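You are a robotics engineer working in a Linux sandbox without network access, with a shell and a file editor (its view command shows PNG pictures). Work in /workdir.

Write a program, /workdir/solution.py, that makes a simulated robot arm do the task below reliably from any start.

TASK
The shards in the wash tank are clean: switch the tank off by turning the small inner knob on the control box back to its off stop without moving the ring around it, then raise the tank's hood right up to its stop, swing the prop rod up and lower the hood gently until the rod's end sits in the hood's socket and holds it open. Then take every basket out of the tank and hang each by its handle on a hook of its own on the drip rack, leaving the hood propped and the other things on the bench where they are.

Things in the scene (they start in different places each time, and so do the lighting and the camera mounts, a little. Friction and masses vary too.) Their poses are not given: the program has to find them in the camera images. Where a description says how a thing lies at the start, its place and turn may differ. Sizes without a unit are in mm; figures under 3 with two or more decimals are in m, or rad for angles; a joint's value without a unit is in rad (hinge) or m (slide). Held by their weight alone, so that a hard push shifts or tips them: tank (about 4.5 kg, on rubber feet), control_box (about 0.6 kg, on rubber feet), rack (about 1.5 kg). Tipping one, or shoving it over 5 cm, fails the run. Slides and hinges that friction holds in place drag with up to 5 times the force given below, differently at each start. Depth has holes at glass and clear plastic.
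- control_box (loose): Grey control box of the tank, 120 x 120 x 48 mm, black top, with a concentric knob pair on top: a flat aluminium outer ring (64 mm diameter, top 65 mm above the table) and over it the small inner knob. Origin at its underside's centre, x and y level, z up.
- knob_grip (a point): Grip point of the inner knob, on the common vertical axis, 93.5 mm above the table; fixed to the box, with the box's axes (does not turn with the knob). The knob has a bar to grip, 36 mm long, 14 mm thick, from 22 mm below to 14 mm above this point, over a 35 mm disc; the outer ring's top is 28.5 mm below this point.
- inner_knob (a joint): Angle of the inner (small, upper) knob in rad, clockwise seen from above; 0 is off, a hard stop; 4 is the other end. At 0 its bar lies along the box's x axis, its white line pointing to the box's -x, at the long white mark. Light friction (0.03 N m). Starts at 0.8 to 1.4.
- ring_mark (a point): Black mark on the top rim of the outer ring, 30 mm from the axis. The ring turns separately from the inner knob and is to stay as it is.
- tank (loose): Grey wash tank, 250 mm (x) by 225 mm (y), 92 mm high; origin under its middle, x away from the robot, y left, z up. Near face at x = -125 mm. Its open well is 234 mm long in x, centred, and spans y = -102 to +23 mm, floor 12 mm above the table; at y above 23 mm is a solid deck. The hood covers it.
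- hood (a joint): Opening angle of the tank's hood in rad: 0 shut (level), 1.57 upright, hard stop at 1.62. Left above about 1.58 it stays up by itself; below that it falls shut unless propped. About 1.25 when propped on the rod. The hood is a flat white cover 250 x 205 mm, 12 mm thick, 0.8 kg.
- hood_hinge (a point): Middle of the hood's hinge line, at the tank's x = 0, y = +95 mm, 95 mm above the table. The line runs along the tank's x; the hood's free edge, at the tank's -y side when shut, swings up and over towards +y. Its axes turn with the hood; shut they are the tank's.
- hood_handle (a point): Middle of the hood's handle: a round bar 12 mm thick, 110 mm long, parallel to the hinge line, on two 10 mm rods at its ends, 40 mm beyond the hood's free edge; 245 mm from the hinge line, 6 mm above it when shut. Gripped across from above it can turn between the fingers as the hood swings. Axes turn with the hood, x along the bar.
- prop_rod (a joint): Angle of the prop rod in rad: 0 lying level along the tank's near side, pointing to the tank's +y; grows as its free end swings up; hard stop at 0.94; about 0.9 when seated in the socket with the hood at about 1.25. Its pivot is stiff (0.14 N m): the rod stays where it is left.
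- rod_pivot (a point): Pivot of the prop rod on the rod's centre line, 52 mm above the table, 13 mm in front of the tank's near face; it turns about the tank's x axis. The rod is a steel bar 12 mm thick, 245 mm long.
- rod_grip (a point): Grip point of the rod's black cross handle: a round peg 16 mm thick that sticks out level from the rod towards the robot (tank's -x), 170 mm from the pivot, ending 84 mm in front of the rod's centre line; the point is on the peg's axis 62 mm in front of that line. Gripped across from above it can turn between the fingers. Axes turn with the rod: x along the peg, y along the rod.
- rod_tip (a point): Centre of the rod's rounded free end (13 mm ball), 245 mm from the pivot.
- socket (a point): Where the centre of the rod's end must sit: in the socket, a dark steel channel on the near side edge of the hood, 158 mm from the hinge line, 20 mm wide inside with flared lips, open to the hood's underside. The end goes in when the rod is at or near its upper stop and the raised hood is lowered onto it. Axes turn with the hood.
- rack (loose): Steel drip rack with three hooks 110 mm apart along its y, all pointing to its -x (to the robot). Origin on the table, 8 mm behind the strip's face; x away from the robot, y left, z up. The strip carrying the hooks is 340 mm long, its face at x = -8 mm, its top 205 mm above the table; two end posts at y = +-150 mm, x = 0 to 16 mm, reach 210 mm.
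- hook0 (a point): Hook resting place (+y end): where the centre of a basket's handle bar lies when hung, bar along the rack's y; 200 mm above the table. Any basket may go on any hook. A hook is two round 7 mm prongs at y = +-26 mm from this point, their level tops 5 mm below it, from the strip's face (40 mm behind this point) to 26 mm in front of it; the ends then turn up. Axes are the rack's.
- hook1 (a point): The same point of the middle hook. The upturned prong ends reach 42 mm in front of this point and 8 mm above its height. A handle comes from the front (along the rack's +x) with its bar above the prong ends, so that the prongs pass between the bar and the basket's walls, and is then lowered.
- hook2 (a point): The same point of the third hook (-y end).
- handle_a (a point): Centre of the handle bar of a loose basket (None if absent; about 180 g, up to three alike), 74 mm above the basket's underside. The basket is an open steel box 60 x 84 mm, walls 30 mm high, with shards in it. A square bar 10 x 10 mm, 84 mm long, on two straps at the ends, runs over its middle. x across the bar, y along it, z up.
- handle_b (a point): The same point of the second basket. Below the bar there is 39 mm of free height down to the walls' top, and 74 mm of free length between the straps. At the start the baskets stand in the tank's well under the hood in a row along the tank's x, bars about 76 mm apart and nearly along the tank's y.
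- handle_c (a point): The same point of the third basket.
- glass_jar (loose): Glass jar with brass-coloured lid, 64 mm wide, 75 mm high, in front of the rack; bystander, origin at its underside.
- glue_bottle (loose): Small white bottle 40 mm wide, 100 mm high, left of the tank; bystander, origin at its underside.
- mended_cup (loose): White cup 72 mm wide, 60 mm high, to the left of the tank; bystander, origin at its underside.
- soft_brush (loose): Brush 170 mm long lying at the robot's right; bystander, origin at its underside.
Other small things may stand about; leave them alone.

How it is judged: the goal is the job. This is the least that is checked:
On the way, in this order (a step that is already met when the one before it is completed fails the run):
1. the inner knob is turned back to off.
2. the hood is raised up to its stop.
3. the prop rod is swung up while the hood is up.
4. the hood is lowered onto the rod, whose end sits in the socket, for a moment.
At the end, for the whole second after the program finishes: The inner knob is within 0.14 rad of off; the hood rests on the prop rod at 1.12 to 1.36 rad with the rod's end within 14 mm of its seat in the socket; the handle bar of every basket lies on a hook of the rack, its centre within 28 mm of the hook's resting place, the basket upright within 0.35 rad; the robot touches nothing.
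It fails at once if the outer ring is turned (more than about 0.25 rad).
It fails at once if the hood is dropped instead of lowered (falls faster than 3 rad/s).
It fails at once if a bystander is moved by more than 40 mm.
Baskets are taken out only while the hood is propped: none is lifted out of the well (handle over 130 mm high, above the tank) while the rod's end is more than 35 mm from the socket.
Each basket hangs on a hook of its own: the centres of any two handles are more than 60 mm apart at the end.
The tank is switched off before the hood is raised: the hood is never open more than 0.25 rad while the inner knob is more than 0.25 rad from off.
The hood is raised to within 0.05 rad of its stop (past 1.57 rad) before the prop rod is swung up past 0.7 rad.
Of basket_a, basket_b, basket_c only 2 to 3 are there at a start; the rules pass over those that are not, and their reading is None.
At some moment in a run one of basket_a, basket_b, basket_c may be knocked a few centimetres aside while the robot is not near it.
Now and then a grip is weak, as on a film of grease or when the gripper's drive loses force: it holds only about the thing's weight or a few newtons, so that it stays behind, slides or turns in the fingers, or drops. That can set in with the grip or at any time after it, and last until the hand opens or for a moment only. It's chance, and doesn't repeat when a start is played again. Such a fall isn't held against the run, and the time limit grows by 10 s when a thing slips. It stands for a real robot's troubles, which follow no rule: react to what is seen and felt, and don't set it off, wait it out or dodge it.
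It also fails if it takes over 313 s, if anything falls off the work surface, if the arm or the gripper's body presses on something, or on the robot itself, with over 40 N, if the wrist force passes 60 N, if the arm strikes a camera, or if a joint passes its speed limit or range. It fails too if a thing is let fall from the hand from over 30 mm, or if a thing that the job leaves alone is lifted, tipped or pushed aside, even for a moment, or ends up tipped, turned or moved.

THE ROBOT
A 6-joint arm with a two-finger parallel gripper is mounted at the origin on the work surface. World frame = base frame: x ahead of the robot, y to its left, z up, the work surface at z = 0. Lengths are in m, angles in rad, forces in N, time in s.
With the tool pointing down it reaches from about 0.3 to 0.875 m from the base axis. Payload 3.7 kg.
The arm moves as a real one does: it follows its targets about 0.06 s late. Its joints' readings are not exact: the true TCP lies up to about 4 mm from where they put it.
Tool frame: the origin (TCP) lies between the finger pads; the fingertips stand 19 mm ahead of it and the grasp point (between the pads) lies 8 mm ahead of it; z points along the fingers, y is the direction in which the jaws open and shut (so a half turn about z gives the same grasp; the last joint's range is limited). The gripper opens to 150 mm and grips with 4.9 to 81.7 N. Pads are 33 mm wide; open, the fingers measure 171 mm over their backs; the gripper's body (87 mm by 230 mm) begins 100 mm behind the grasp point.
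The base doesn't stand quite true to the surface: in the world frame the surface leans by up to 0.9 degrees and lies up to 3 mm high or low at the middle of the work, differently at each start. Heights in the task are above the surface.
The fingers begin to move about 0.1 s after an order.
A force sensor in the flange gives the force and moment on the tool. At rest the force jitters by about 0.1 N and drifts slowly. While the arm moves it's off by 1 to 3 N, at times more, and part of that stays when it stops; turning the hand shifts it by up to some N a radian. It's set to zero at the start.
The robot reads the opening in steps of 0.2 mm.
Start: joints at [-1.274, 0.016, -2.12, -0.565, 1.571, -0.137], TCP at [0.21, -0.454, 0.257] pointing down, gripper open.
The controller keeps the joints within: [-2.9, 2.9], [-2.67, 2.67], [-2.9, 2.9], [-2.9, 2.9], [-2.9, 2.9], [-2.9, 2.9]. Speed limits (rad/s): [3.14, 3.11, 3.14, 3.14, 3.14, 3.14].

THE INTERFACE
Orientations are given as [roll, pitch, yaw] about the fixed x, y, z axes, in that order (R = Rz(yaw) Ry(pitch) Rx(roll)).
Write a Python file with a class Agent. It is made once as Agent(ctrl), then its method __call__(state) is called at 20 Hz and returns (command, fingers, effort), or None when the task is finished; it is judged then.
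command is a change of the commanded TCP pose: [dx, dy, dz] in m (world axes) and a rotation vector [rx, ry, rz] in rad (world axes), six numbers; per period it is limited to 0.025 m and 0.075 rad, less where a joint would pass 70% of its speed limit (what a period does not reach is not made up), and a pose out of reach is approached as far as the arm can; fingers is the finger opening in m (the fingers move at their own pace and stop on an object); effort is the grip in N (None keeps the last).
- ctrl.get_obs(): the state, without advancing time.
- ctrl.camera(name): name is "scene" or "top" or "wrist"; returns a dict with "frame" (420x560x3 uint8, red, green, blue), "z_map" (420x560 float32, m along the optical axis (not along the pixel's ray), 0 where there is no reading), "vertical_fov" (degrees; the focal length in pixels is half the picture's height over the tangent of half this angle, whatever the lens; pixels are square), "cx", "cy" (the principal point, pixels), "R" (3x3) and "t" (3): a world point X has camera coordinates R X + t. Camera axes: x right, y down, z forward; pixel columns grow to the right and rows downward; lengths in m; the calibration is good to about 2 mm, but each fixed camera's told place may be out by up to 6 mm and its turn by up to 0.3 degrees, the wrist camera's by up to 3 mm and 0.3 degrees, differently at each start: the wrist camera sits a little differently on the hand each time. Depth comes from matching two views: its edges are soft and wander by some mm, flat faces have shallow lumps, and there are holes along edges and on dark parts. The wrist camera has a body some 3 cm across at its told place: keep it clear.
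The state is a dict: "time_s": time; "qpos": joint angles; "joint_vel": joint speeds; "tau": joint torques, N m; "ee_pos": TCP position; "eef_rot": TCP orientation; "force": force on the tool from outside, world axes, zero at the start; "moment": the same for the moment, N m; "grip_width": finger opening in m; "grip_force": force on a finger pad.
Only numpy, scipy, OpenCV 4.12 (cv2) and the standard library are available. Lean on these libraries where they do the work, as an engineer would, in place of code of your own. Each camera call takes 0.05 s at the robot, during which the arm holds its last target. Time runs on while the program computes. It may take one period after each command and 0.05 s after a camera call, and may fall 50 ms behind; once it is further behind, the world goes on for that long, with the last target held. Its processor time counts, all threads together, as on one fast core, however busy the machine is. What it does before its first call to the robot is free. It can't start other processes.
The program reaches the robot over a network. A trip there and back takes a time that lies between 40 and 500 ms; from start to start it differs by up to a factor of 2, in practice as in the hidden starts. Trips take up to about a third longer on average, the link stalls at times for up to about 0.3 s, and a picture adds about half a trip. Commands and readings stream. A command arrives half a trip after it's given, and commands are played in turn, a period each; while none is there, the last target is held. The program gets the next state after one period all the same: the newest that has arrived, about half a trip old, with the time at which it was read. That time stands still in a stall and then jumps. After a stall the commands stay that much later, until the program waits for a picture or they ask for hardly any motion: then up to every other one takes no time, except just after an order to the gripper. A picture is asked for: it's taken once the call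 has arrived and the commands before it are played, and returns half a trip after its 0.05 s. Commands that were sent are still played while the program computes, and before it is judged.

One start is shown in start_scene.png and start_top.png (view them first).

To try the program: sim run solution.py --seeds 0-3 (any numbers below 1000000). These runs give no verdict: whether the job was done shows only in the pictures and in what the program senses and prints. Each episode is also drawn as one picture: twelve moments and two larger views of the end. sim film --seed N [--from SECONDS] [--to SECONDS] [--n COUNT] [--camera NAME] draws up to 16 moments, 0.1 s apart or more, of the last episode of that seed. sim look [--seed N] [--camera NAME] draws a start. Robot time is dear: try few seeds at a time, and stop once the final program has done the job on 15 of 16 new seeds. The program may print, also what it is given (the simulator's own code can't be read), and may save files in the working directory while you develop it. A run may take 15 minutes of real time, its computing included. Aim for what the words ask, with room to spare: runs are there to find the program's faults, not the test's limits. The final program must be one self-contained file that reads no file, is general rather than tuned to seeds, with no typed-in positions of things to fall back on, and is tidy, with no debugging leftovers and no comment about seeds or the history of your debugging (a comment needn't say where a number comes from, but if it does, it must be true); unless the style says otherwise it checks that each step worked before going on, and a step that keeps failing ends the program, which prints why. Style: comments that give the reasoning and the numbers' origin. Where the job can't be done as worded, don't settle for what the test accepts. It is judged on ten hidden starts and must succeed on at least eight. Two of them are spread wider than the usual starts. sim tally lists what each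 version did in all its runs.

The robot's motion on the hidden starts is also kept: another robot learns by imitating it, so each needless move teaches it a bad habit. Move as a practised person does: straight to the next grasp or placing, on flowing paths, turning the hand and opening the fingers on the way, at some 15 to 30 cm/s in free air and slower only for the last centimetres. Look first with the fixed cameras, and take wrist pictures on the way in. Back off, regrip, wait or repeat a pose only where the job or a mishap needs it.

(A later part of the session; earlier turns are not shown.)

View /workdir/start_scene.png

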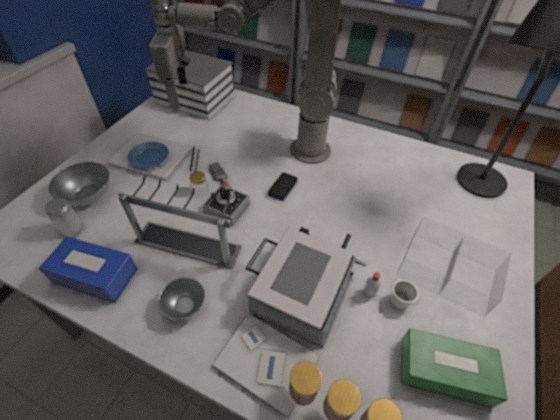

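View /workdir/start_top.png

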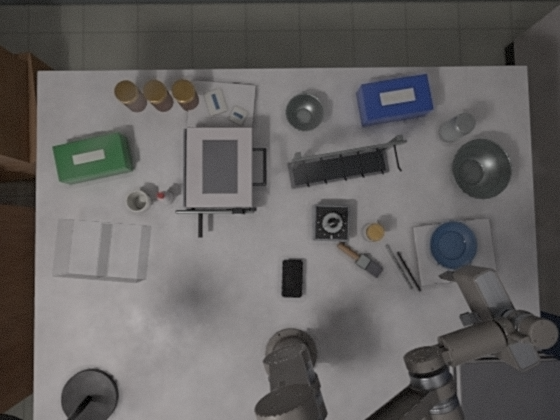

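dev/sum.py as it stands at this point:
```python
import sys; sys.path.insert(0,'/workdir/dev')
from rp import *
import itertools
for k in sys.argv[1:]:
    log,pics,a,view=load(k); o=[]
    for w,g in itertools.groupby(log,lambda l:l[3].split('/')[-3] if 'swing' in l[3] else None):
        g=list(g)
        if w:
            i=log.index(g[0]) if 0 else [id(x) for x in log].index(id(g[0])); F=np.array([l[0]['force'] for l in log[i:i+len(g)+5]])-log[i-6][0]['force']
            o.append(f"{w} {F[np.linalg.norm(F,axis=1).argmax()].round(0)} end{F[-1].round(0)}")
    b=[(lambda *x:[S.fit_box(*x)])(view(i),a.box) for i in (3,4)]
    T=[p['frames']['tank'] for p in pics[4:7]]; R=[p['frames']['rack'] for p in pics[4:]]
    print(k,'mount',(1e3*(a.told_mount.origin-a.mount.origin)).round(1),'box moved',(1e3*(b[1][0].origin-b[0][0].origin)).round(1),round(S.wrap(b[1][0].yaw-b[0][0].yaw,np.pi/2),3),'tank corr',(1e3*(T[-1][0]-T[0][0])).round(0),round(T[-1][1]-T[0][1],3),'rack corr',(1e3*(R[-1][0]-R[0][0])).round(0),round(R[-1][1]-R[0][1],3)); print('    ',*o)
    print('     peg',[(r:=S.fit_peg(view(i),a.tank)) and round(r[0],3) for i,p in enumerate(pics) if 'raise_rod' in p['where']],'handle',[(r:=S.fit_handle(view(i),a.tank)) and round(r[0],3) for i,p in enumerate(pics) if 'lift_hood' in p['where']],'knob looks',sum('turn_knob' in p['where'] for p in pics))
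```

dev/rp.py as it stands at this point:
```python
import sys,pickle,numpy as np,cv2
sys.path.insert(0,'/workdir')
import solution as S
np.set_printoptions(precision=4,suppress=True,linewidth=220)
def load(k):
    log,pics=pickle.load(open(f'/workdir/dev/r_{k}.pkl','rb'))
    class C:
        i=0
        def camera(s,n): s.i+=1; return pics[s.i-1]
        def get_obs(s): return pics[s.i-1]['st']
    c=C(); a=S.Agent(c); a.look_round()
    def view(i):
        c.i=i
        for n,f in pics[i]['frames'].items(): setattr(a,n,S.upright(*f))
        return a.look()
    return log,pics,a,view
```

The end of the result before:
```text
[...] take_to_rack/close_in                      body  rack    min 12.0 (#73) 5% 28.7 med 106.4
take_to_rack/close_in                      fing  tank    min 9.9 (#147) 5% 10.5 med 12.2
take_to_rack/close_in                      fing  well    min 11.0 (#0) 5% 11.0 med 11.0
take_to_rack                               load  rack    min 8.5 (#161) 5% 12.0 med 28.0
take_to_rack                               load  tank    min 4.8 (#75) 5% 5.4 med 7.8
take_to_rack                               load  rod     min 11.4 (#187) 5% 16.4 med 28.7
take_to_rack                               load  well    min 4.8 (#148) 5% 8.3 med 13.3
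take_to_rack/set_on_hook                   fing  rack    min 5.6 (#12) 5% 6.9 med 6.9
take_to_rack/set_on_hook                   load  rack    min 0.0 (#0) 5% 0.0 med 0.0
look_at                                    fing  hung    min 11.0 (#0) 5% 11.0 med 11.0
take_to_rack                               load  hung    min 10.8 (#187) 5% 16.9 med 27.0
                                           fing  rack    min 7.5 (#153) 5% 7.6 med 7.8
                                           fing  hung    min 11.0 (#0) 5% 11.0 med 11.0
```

```bash
cd /workdir && grep -E "^seed|REC" dev/out.txt | head -20; grep -rlE "a43c" /tmp/bash_jobs.*/*/stdout 2>/dev/null | head -3 | while read f; do grep -E "^seed [0-9]+:|^ +[0-9a-f]{4} |REC" $f | cut -c1-40 | head -30; echo; done
```

```text
seed 0: ran (58.27 s, 0.57 s of it while the program computed)
    REC 7915 55.5
seed 1: ran (44.35 s, 0.49 s of it while the program computed)
    REC 85cd 41.6
seed 3: ran (54.48 s, 0.55 s of it while the program computed)
    REC aa9b 51.6
seed 4: ran (41.63 s, 0.44 s of it while the program computed)
    REC 6eee 39.2
seed 6: ran (40.57 s, 0.33 s of it while the program computed)
    REC 7b3f 38.3
seed 9: ran (52.19 s, 0.32 s of it while the program computed)
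    REC 928b 49.7
seed 0 drawn, picture: /workdir/pics/film_39_0.png
seed 1 drawn, picture: /workdir/pics/film_39_1.png
seed 3 drawn, picture: /workdir/pics/film_39_3.png
seed 4 drawn, picture: /workdir/pics/film_39_4.png
seed 6 drawn, picture: /workdir/pics/film_39_6.png
seed 9 drawn, picture: /workdir/pics/film_39_9.png
```

```bash
cd /workdir && ls -l --time-style=full-iso dev/t_*.pkl dev/r_*.pkl | awk '{print $7,$9}' | sort; ls pics | head -80; python3 - <<'EOF'
import pickle,cv2,numpy as np,glob
# match top pictures to the films' last top view by the static clutter is awkward; show a43c's instead
d=pickle.load(open('/workdir/dev/t_a43c.pkl','rb'))['top']['frame']
best=[]
for f in glob.glob('/workdir/pics/film_*.png'):
    im=cv2.imread(f)
    t=cv2.resize(im[-450:,600:],(560,420))[...,::-1].astype(float)
    best.append((np.abs(t-d).mean(),f))
print(sorted(best)[:4])
EOF
```

```text
07:17:21.227020526 dev/t_7b3f.pkl
07:17:21.306615713 dev/t_6eee.pkl
07:17:21.350678935 dev/t_5b2e.pkl
07:17:21.390563823 dev/t_c3ad.pkl
07:17:24.092662216 dev/t_a43c.pkl
07:17:24.215758824 dev/t_3eaf.pkl
07:17:24.278642619 dev/t_928b.pkl
07:17:24.561794751 dev/t_6031.pkl
07:17:27.172753479 dev/t_99c3.pkl
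07:17:27.270855999 dev/t_68be.pkl
07:17:27.309323377 dev/t_9e95.pkl
07:17:27.610495652 dev/t_62a8.pkl
07:26:40.612004814 dev/r_c3ad.pkl
07:35:20.032026722 dev/r_3eaf.pkl
07:38:49.300035549 dev/r_a43c.pkl
07:39:08.908036376 dev/r_09e5.pkl
07:45:37.056052747 dev/r_5b2e.pkl
07:48:00.200058785 dev/r_6031.pkl
07:50:36.544065379 dev/r_6eee.pkl
07:50:37.260065410 dev/r_85cd.pkl
07:50:47.796065854 dev/r_aa9b.pkl
07:50:57.552066265 dev/r_7915.pkl
07:51:11.508066854 dev/r_7b3f.pkl
07:51:21.068067257 dev/r_928b.pkl
07:53:53.425097977 dev/t_1ae5.pkl
film_17_5.png
film_18_5.png
film_21_10.png
film_21_7.png
film_21_8.png
film_24_10.png
film_24_2.png
film_24_7.png
film_27_0.png
film_27_3.png
film_27_7.png
film_30_0.png
film_30_3.png
film_30_7.png
film_33_0.png
film_33_11.png
film_33_3.png
film_39_0.png
film_39_1.png
film_39_3.png
film_39_4.png
film_39_6.png
film_39_9.png
film_43_100.png
film_43_101.png
film_43_102.png
film_43_103.png
look_1.png
part_0_0.png
part_1_0.png
part_2_0.png
part_3_0.png
part_4_103.png
part_5_103.png
part_6_103.png
[(np.float64(16.720693027210885), '/workdir/pics/film_24_10.png'), (np.float64(17.33314058956916), '/workdir/pics/film_21_10.png'), (np.float64(20.695205498866212), '/workdir/pics/film_43_100.png'), (np.float64(22.35955357142857), '/workdir/pics/film_27_0.png')]
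```

```bash
cd /workdir && dev/go 10,103 | tee dev/out.txt; python3 dev/sum.py $(grep -o "REC ...." dev/out.txt | cut -c5-)
```

```text
seed 10: ran (43.19 s, 0.36 s of it while the program computed)
  peaks (forces smoothed over 0.04 s; joint_speed as a share of its limit): {'wrist_N': 27.12, 'joint_speed': 0.43}
  printed:
      6.5 s: the knob is at -0.02 rad
     13.7 s: the hood is up at 1.622 rad
     19.3 s: the rod is up at 0.916 rad
     23.9 s: the hood rests at 1.238 rad
     31.9 s: a basket hangs on hook 0, 1 mm from its resting place
     40.0 s: a basket hangs on hook 1, 1 mm from its resting place
     40.6 s: done, 2 baskets hang on the rack
    REC a43c 40.6
seed 103: ran (51.83 s, 0.54 s of it while the program computed)
  peaks (forces smoothed over 0.04 s; joint_speed as a share of its limit): {'wrist_N': 21.3, 'joint_speed': 0.47}
  printed:
      6.5 s: the knob is at -0.00 rad
     13.4 s: the hood is up at 1.618 rad
     19.4 s: the rod is up at 0.931 rad
     24.0 s: the hood rests at 1.248 rad
     28.6 s: a basket slipped from the fingers
     34.1 s: a basket hangs on hook 0, 1 mm from its resting place
     40.9 s: a basket hangs on hook 1, 0 mm from its resting place
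     48.9 s: a basket hangs on hook 2, 1 mm from its resting place
     49.5 s: done, 3 baskets hang on the rack
    REC 1ae5 49.5
seed 10 drawn, picture: /workdir/pics/film_46_10.png
seed 103 drawn, picture: /workdir/pics/film_46_103.png
2 run
a43c mount [-2.1 -2.6  0.2] box moved [ 1.2  0.1 -0.3] 0.001 tank corr [-1. -6. -1.] 0.025 rack corr [ 1. -5. -1.] 0.005
     lift_hood [-12.  -8.   9.] end[-2. -0.  5.] raise_rod [  8.  -6. -10.] end[ 6. -2. -8.] lower_hood [-4.  2.  7.] end[-2. -2.  6.]
     peg [np.float64(0.028), np.float64(0.916)] handle [np.float64(1.622)] knob looks 1
1ae5 mount [-2.1  0.7 -0.4] box moved [1.4 0.3 0.1] 0.016 tank corr [  4. -10.   1.] -0.018 rack corr [ 1. -1.  0.] -0.005
     lift_hood [ 6. 18. -5.] end[-5. -1. -2.] raise_rod [-0. 13.  2.] end[ 7.  4. -3.] lower_hood [ 8. 11.  6.] end[ 2. -1.  7.]
     peg [np.float64(-0.002), np.float64(0.856), np.float64(0.931)] handle [np.float64(1.618)] knob looks 1
```

```bash
cd /workdir && python3 - <<'EOF'
import sys; sys.path.insert(0,'/workdir/dev')
from rp import *
log,pics=pickle.load(open('/workdir/dev/r_a43c.pkl','rb'))
for st,pose,r,w in log:
    if 3.3<st['time_s']<7.4: print(round(st['time_s'],2),w[-22:],pose[2:],st['force'].round(1),round(st['grip_width'],4))
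EOF
sim film --seed 10 --from 3.8 --to 7.2 --n 8 --camera wrist
```

```text
3.34 ch_off/close_in/follow [ 0.1698 -0.5705 -0.0005  0.11  ] [-0.6 -0.6 -0. ] 0.0449
3.39 ch_off/close_in/follow [ 0.1637 -0.526  -0.0004  0.139 ] [-0.5 -0.5  0.3] 0.0449
3.45 ch_off/close_in/follow [ 0.1562 -0.4861 -0.0002  0.1651] [ 0.1 -1.   0.1] 0.0449
3.5 ch_off/close_in/follow [ 0.1478 -0.4561 -0.0001  0.1847] [-0.6 -0.6  0.4] 0.0449
3.54 ch_off/close_in/follow [ 0.1391 -0.4386 -0.      0.1961] [-0.1  0.2 -0.2] 0.0449
3.6 ch_off/close_in/follow [ 0.1311 -0.4329 -0.      0.1998] [-0.2 -1.   0.4] 0.0449
3.65 ch_off/close_in/follow [ 0.1246 -0.4327  0.      0.2   ] [ 0.6 -1.6  0.9] 0.0449
3.7 ch_off/close_in/follow [ 0.1198 -0.4327  0.      0.2   ] [-0.8 -1.8  2.4] 0.0449
3.75 ch_off/close_in/follow [ 0.1162 -0.4327  0.      0.2   ] [ 1.3 -3.5  2.2] 0.0449
3.8 ch_off/close_in/follow [ 0.1137 -0.4327  0.      0.2   ] [ 0.6 -3.4  1.4] 0.0449
3.85 ch_off/close_in/follow [ 0.1122 -0.4327  0.      0.2   ] [ 0.6 -3.5 -0. ] 0.0449
3.9 ch_off/close_in/follow [ 0.1117 -0.4327  0.      0.2   ] [ 0.4 -1.6 -0.6] 0.0449
3.95 ch_off/close_in/follow [ 0.1117 -0.4327  0.      0.2   ] [ 1.  -1.1 -0.5] 0.0449
4.0 switch_off/grip [ 0.1117 -0.4327  0.      0.2   ] [ 0.6 -1.  -1.1] 0.0449
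4.05 switch_off/grip [ 0.1117 -0.4327  0.      0.2   ] [ 0.5 -1.2 -1.2] 0.0449
4.09 switch_off/grip [ 0.1117 -0.4327  0.      0.2   ] [ 0.4 -1.2 -0.7] 0.0449
4.15 switch_off/grip [ 0.1117 -0.4327  0.      0.2   ] [ 0.1 -1.4  0.1] 0.0449
4.2 switch_off/grip [ 0.1117 -0.4327  0.      0.2   ] [ 0.1 -1.6 -0.2] 0.0449
4.25 switch_off/grip [ 0.1117 -0.4327  0.      0.2   ] [ 0.  -1.3 -0.2] 0.0447
4.3 switch_off/grip [ 0.1117 -0.4327  0.      0.2   ] [ 0.1 -1.3  0.1] 0.0401
4.35 switch_off/grip [ 0.1117 -0.4327  0.      0.2   ] [ 0.2 -1.2 -0.4] 0.0328
4.4 switch_off/grip [ 0.1117 -0.4327  0.      0.2   ] [ 0.3 -1.5 -0.1] 0.0243
4.45 switch_off/grip [ 0.1117 -0.4327  0.      0.2   ] [1.2 1.4 2. ] 0.0158
4.5 switch_off/turn_knob [ 0.1102 -0.4327  0.      0.2   ] [ 0.2 -1.6  0.3] 0.0156
4.55 tch_off/turn_knob/hold [ 0.1102 -0.4327  0.      0.2   ] [ 0.5 -1.8  0. ] 0.0156
4.6 tch_off/turn_knob/hold [ 0.1102 -0.4327  0.      0.2   ] [ 0.8 -1.9  0.1] 0.0156
4.65 h_off/turn_knob/follow [ 0.1102 -0.427   0.      0.2   ] [ 0.9 -2.3  0.1] 0.0156
4.7 h_off/turn_knob/follow [ 0.1102 -0.4204  0.      0.2   ] [-1.1 -1.   0.3] 0.0156
4.75 h_off/turn_knob/follow [ 0.1102 -0.4102  0.      0.2   ] [-6.7  1.6 14.7] 0.0156
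4.8 h_off/turn_knob/follow [ 0.1102 -0.3948  0.      0.2   ] [-9.2  2.2 17.5] 0.0156
4.85 h_off/turn_knob/follow [ 0.1102 -0.3746  0.      0.2   ] [-9.   2.1 17.7] 0.0158
4.9 h_off/turn_knob/follow [ 0.1102 -0.3497  0.      0.2   ] [-9.6  1.6 19.7] 0.0158
4.95 h_off/turn_knob/follow [ 0.1102 -0.3201  0.      0.2   ] [-10.    1.9  21.7] 0.0158
5.0 h_off/turn_knob/follow [ 0.1102 -0.286   0.      0.2   ] [-10.8   2.   22.8] 0.0158
5.05 h_off/turn_knob/follow [ 0.1102 -0.2474  0.      0.2   ] [-10.4   1.6  22.7] 0.0158
5.1 h_off/turn_knob/follow [ 0.1102 -0.2048  0.      0.2   ] [-10.6   1.8  22.2] 0.0158
5.15 h_off/turn_knob/follow [ 0.1102 -0.16    0.      0.2   ] [-11.2   1.4  22.6] 0.0158
5.2 h_off/turn_knob/follow [ 0.1102 -0.1145  0.      0.2   ] [-10.9   2.6  22.4] 0.0158
5.25 h_off/turn_knob/follow [ 0.1102 -0.0691  0.      0.2   ] [-10.3   2.4  22.9] 0.0156
5.3 h_off/turn_knob/follow [ 0.1102 -0.0236  0.      0.2   ] [-9.5  1.7 23.2] 0.0156
5.35 h_off/turn_knob/follow [0.1102 0.0218 0.     0.2   ] [-9.7  2.5 22.4] 0.0156
5.39 h_off/turn_knob/follow [0.1102 0.0673 0.     0.2   ] [-9.4  3.  22. ] 0.0156
5.45 h_off/turn_knob/follow [0.1102 0.1126 0.     0.2   ] [-9.7  2.7 22.1] 0.0156
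5.5 h_off/turn_knob/follow [0.1102 0.157  0.     0.2   ] [-9.6  3.4 22.9] 0.0156
5.55 h_off/turn_knob/follow [0.1102 0.1984 0.     0.2   ] [-10.8   3.3  23. ] 0.0156
5.6 h_off/turn_knob/follow [0.1102 0.2355 0.     0.2   ] [-9.7  3.7 23.3] 0.0156
5.64 h_off/turn_knob/follow [0.1102 0.2681 0.     0.2   ] [-9.9  4.4 24. ] 0.0156
5.7 h_off/turn_knob/follow [0.1102 0.2961 0.     0.2   ] [-9.8  3.8 24.1] 0.0156
5.75 h_off/turn_knob/follow [0.1102 0.3196 0.     0.2   ] [-9.6  3.8 22.7] 0.0156
5.8 h_off/turn_knob/follow [0.1102 0.339  0.     0.2   ] [-9.   3.4 20.6] 0.0156
5.85 h_off/turn_knob/follow [0.1102 0.3558 0.     0.2   ] [-7.1  2.9 17.9] 0.0156
5.9 h_off/turn_knob/follow [0.1102 0.371  0.     0.2   ] [-6.3  3.7 15.6] 0.0156
5.95 h_off/turn_knob/follow [0.1102 0.3828 0.     0.2   ] [-4.9  2.8 13.6] 0.0156
6.0 h_off/turn_knob/follow [0.1102 0.3903 0.     0.2   ] [-5.4  3.1 14.3] 0.0156
6.05 h_off/turn_knob/follow [0.1102 0.3951 0.     0.2   ] [-5.2  3.  14.5] 0.0156
6.1 h_off/turn_knob/follow [0.1102 0.3976 0.     0.2   ] [-6.1  2.3 14.7] 0.0156
6.15 h_off/turn_knob/follow [0.1102 0.3982 0.     0.2   ] [-5.3  2.1 14.7] 0.0156
6.2 witch_off/release/hold [ 0.1117  0.3971 -0.0042  0.1981] [-5.9  2.4 14.6] 0.0156
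6.52 witch_off/release/hold [ 0.1117  0.3971 -0.0042  0.1981] [-5.5  2.9 15. ] 0.0158
6.57 witch_off/release/hold [ 0.1117  0.3971 -0.0042  0.1981] [-5.3  3.3 15. ] 0.0158
6.62 witch_off/release/hold [ 0.1117  0.3971 -0.0042  0.1981] [-5.5  3.  14.9] 0.0158
6.66 witch_off/release/hold [ 0.1117  0.3971 -0.0042  0.1981] [-5.4  3.1 14.9] 0.0158
6.72 witch_off/release/hold [ 0.1117  0.3971 -0.0042  0.1981] [-3.4  3.7 13.3] 0.0161
6.76 raise_hood/follow [ 0.1136  0.3971 -0.0042  0.1981] [ 1.4 -2.7  0.2] 0.0195
6.82 raise_hood/follow [ 0.1165  0.3971 -0.0042  0.1981] [ 1.5 -2.7 -0.2] 0.028
6.87 raise_hood/follow [ 0.1212  0.3971 -0.0042  0.1981] [ 1.1 -2.8 -0.3] 0.0319
6.91 raise_hood/follow [ 0.1282  0.3971 -0.0042  0.1981] [ 1.3 -2.7 -0.3] 0.0332
6.97 raise_hood/follow [ 0.1372  0.3971 -0.0042  0.1981] [ 1.9 -3.1 -0.8] 0.0336
7.02 raise_hood/follow [ 0.1476  0.3969 -0.0042  0.1978] [ 1.5 -2.6 -1.3] 0.0336
7.07 raise_hood/follow [ 0.1578  0.3942 -0.0041  0.194 ] [ 2.  -2.7 -2.1] 0.031
7.12 raise_hood/follow [ 0.1668  0.3882 -0.0041  0.1856] [ 1.6 -2.9 -2.2] 0.0302
7.16 raise_hood/follow [ 0.1743  0.3788 -0.004   0.1723] [ 1.7 -3.4 -3. ] 0.0297
7.22 raise_hood/follow [ 0.1803  0.3661 -0.0039  0.1543] [ 1.7 -3.7 -2.5] 0.0297
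7.26 raise_hood/follow [ 0.1844  0.3511 -0.0037  0.133 ] [ 2.4 -5.4 -1.7] 0.0295
7.32 raise_hood/follow [ 0.1869  0.3351 -0.0036  0.1105] [ 2.2 -4.5 -0. ] 0.0295
7.37 raise_hood/follow [ 0.1882  0.3189 -0.0034  0.0876] [ 1.4 -4.8 -0.2] 0.0295
picture: /workdir/pics/part_7_10.png
```

```bash
cd /workdir && (cat dev/tamper.py; echo 'SALT=2; HINGES=False; RANGE=(14,40)') > dev/t1.py; dev/go 100,102 dev/t1.py | tee dev/out.txt
```

```text
seed 100: ran (60.9 s, 2.4 s of it while the program computed)
  peaks (forces smoothed over 0.04 s; joint_speed as a share of its limit): {'wrist_N': 22.71, 'joint_speed': 0.57}
  printed:
      6.2 s: the knob is at -0.01 rad
     12.9 s: the hood is up at 1.620 rad
     19.1 s: the rod is up at 0.928 rad
     23.6 s: the hood rests at 1.238 rad
       INJECT ('b', 0) 35 29.4 [ 0.5392 -0.0582  0.2239]
     32.3 s: found a basket at [ 0.559 -0.034  0.075], tilted by 0.02 rad
     41.2 s: set a basket down to grip it afresh
     42.5 s: found a basket at [0.459 0.017 0.075], tilted by 0.01 rad
     52.2 s: a basket hangs on hook 0, 1 mm from its resting place
       INJECT ('b', 1) 35 56.8 [ 0.5304 -0.1016  0.228 ]
     57.5 s: a basket slipped from the fingers
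     58.4 s: found a basket at [ 0.586 -0.234  0.038], tilted by 1.57 rad
    Stopped: the hand has no room to grip a basket.
    REC afba 58.2
seed 102: ran (68.63 s, 3.39 s of it while the program computed)
  peaks (forces smoothed over 0.04 s; joint_speed as a share of its limit): {'wrist_N': 22.93, 'joint_speed': 0.49}
  printed:
      6.9 s: the knob is at -0.02 rad
     13.5 s: the hood is up at 1.626 rad
     19.1 s: the rod is up at 0.919 rad
     23.8 s: the hood rests at 1.242 rad
       INJECT ('b', 0) 33 29.5 [0.4499 0.038  0.33  ]
     30.4 s: a basket slipped from the fingers
     33.6 s: found a basket at [0.267 0.025 0.028], tilted by 1.57 rad
     42.4 s: set a basket down to grip it afresh
     44.1 s: found a basket at [0.279 0.319 0.072], tilted by 0.01 rad
     53.5 s: a basket hangs on hook 0, 1 mm from its resting place
     58.3 s: a basket slipped from the fingers
       INJECT ('b', 1) 19 61.4 [0.6031 0.1944 0.2267]
     62.3 s: a basket slipped from the fingers
     63.3 s: found a basket at [0.502 0.262 0.019], tilted by 2.03 rad
     66.0 s: found a basket at [0.501 0.261 0.018], tilted by 2.04 rad
    Stopped: the hand has no room to grip a basket.
    REC 65cc 65.7
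seed 100 drawn, picture: /workdir/pics/film_48_100.png
seed 102 drawn, picture: /workdir/pics/film_48_102.png
2 run
```

View /workdir/pics/film_48_100.png

View /workdir/pics/film_48_102.png

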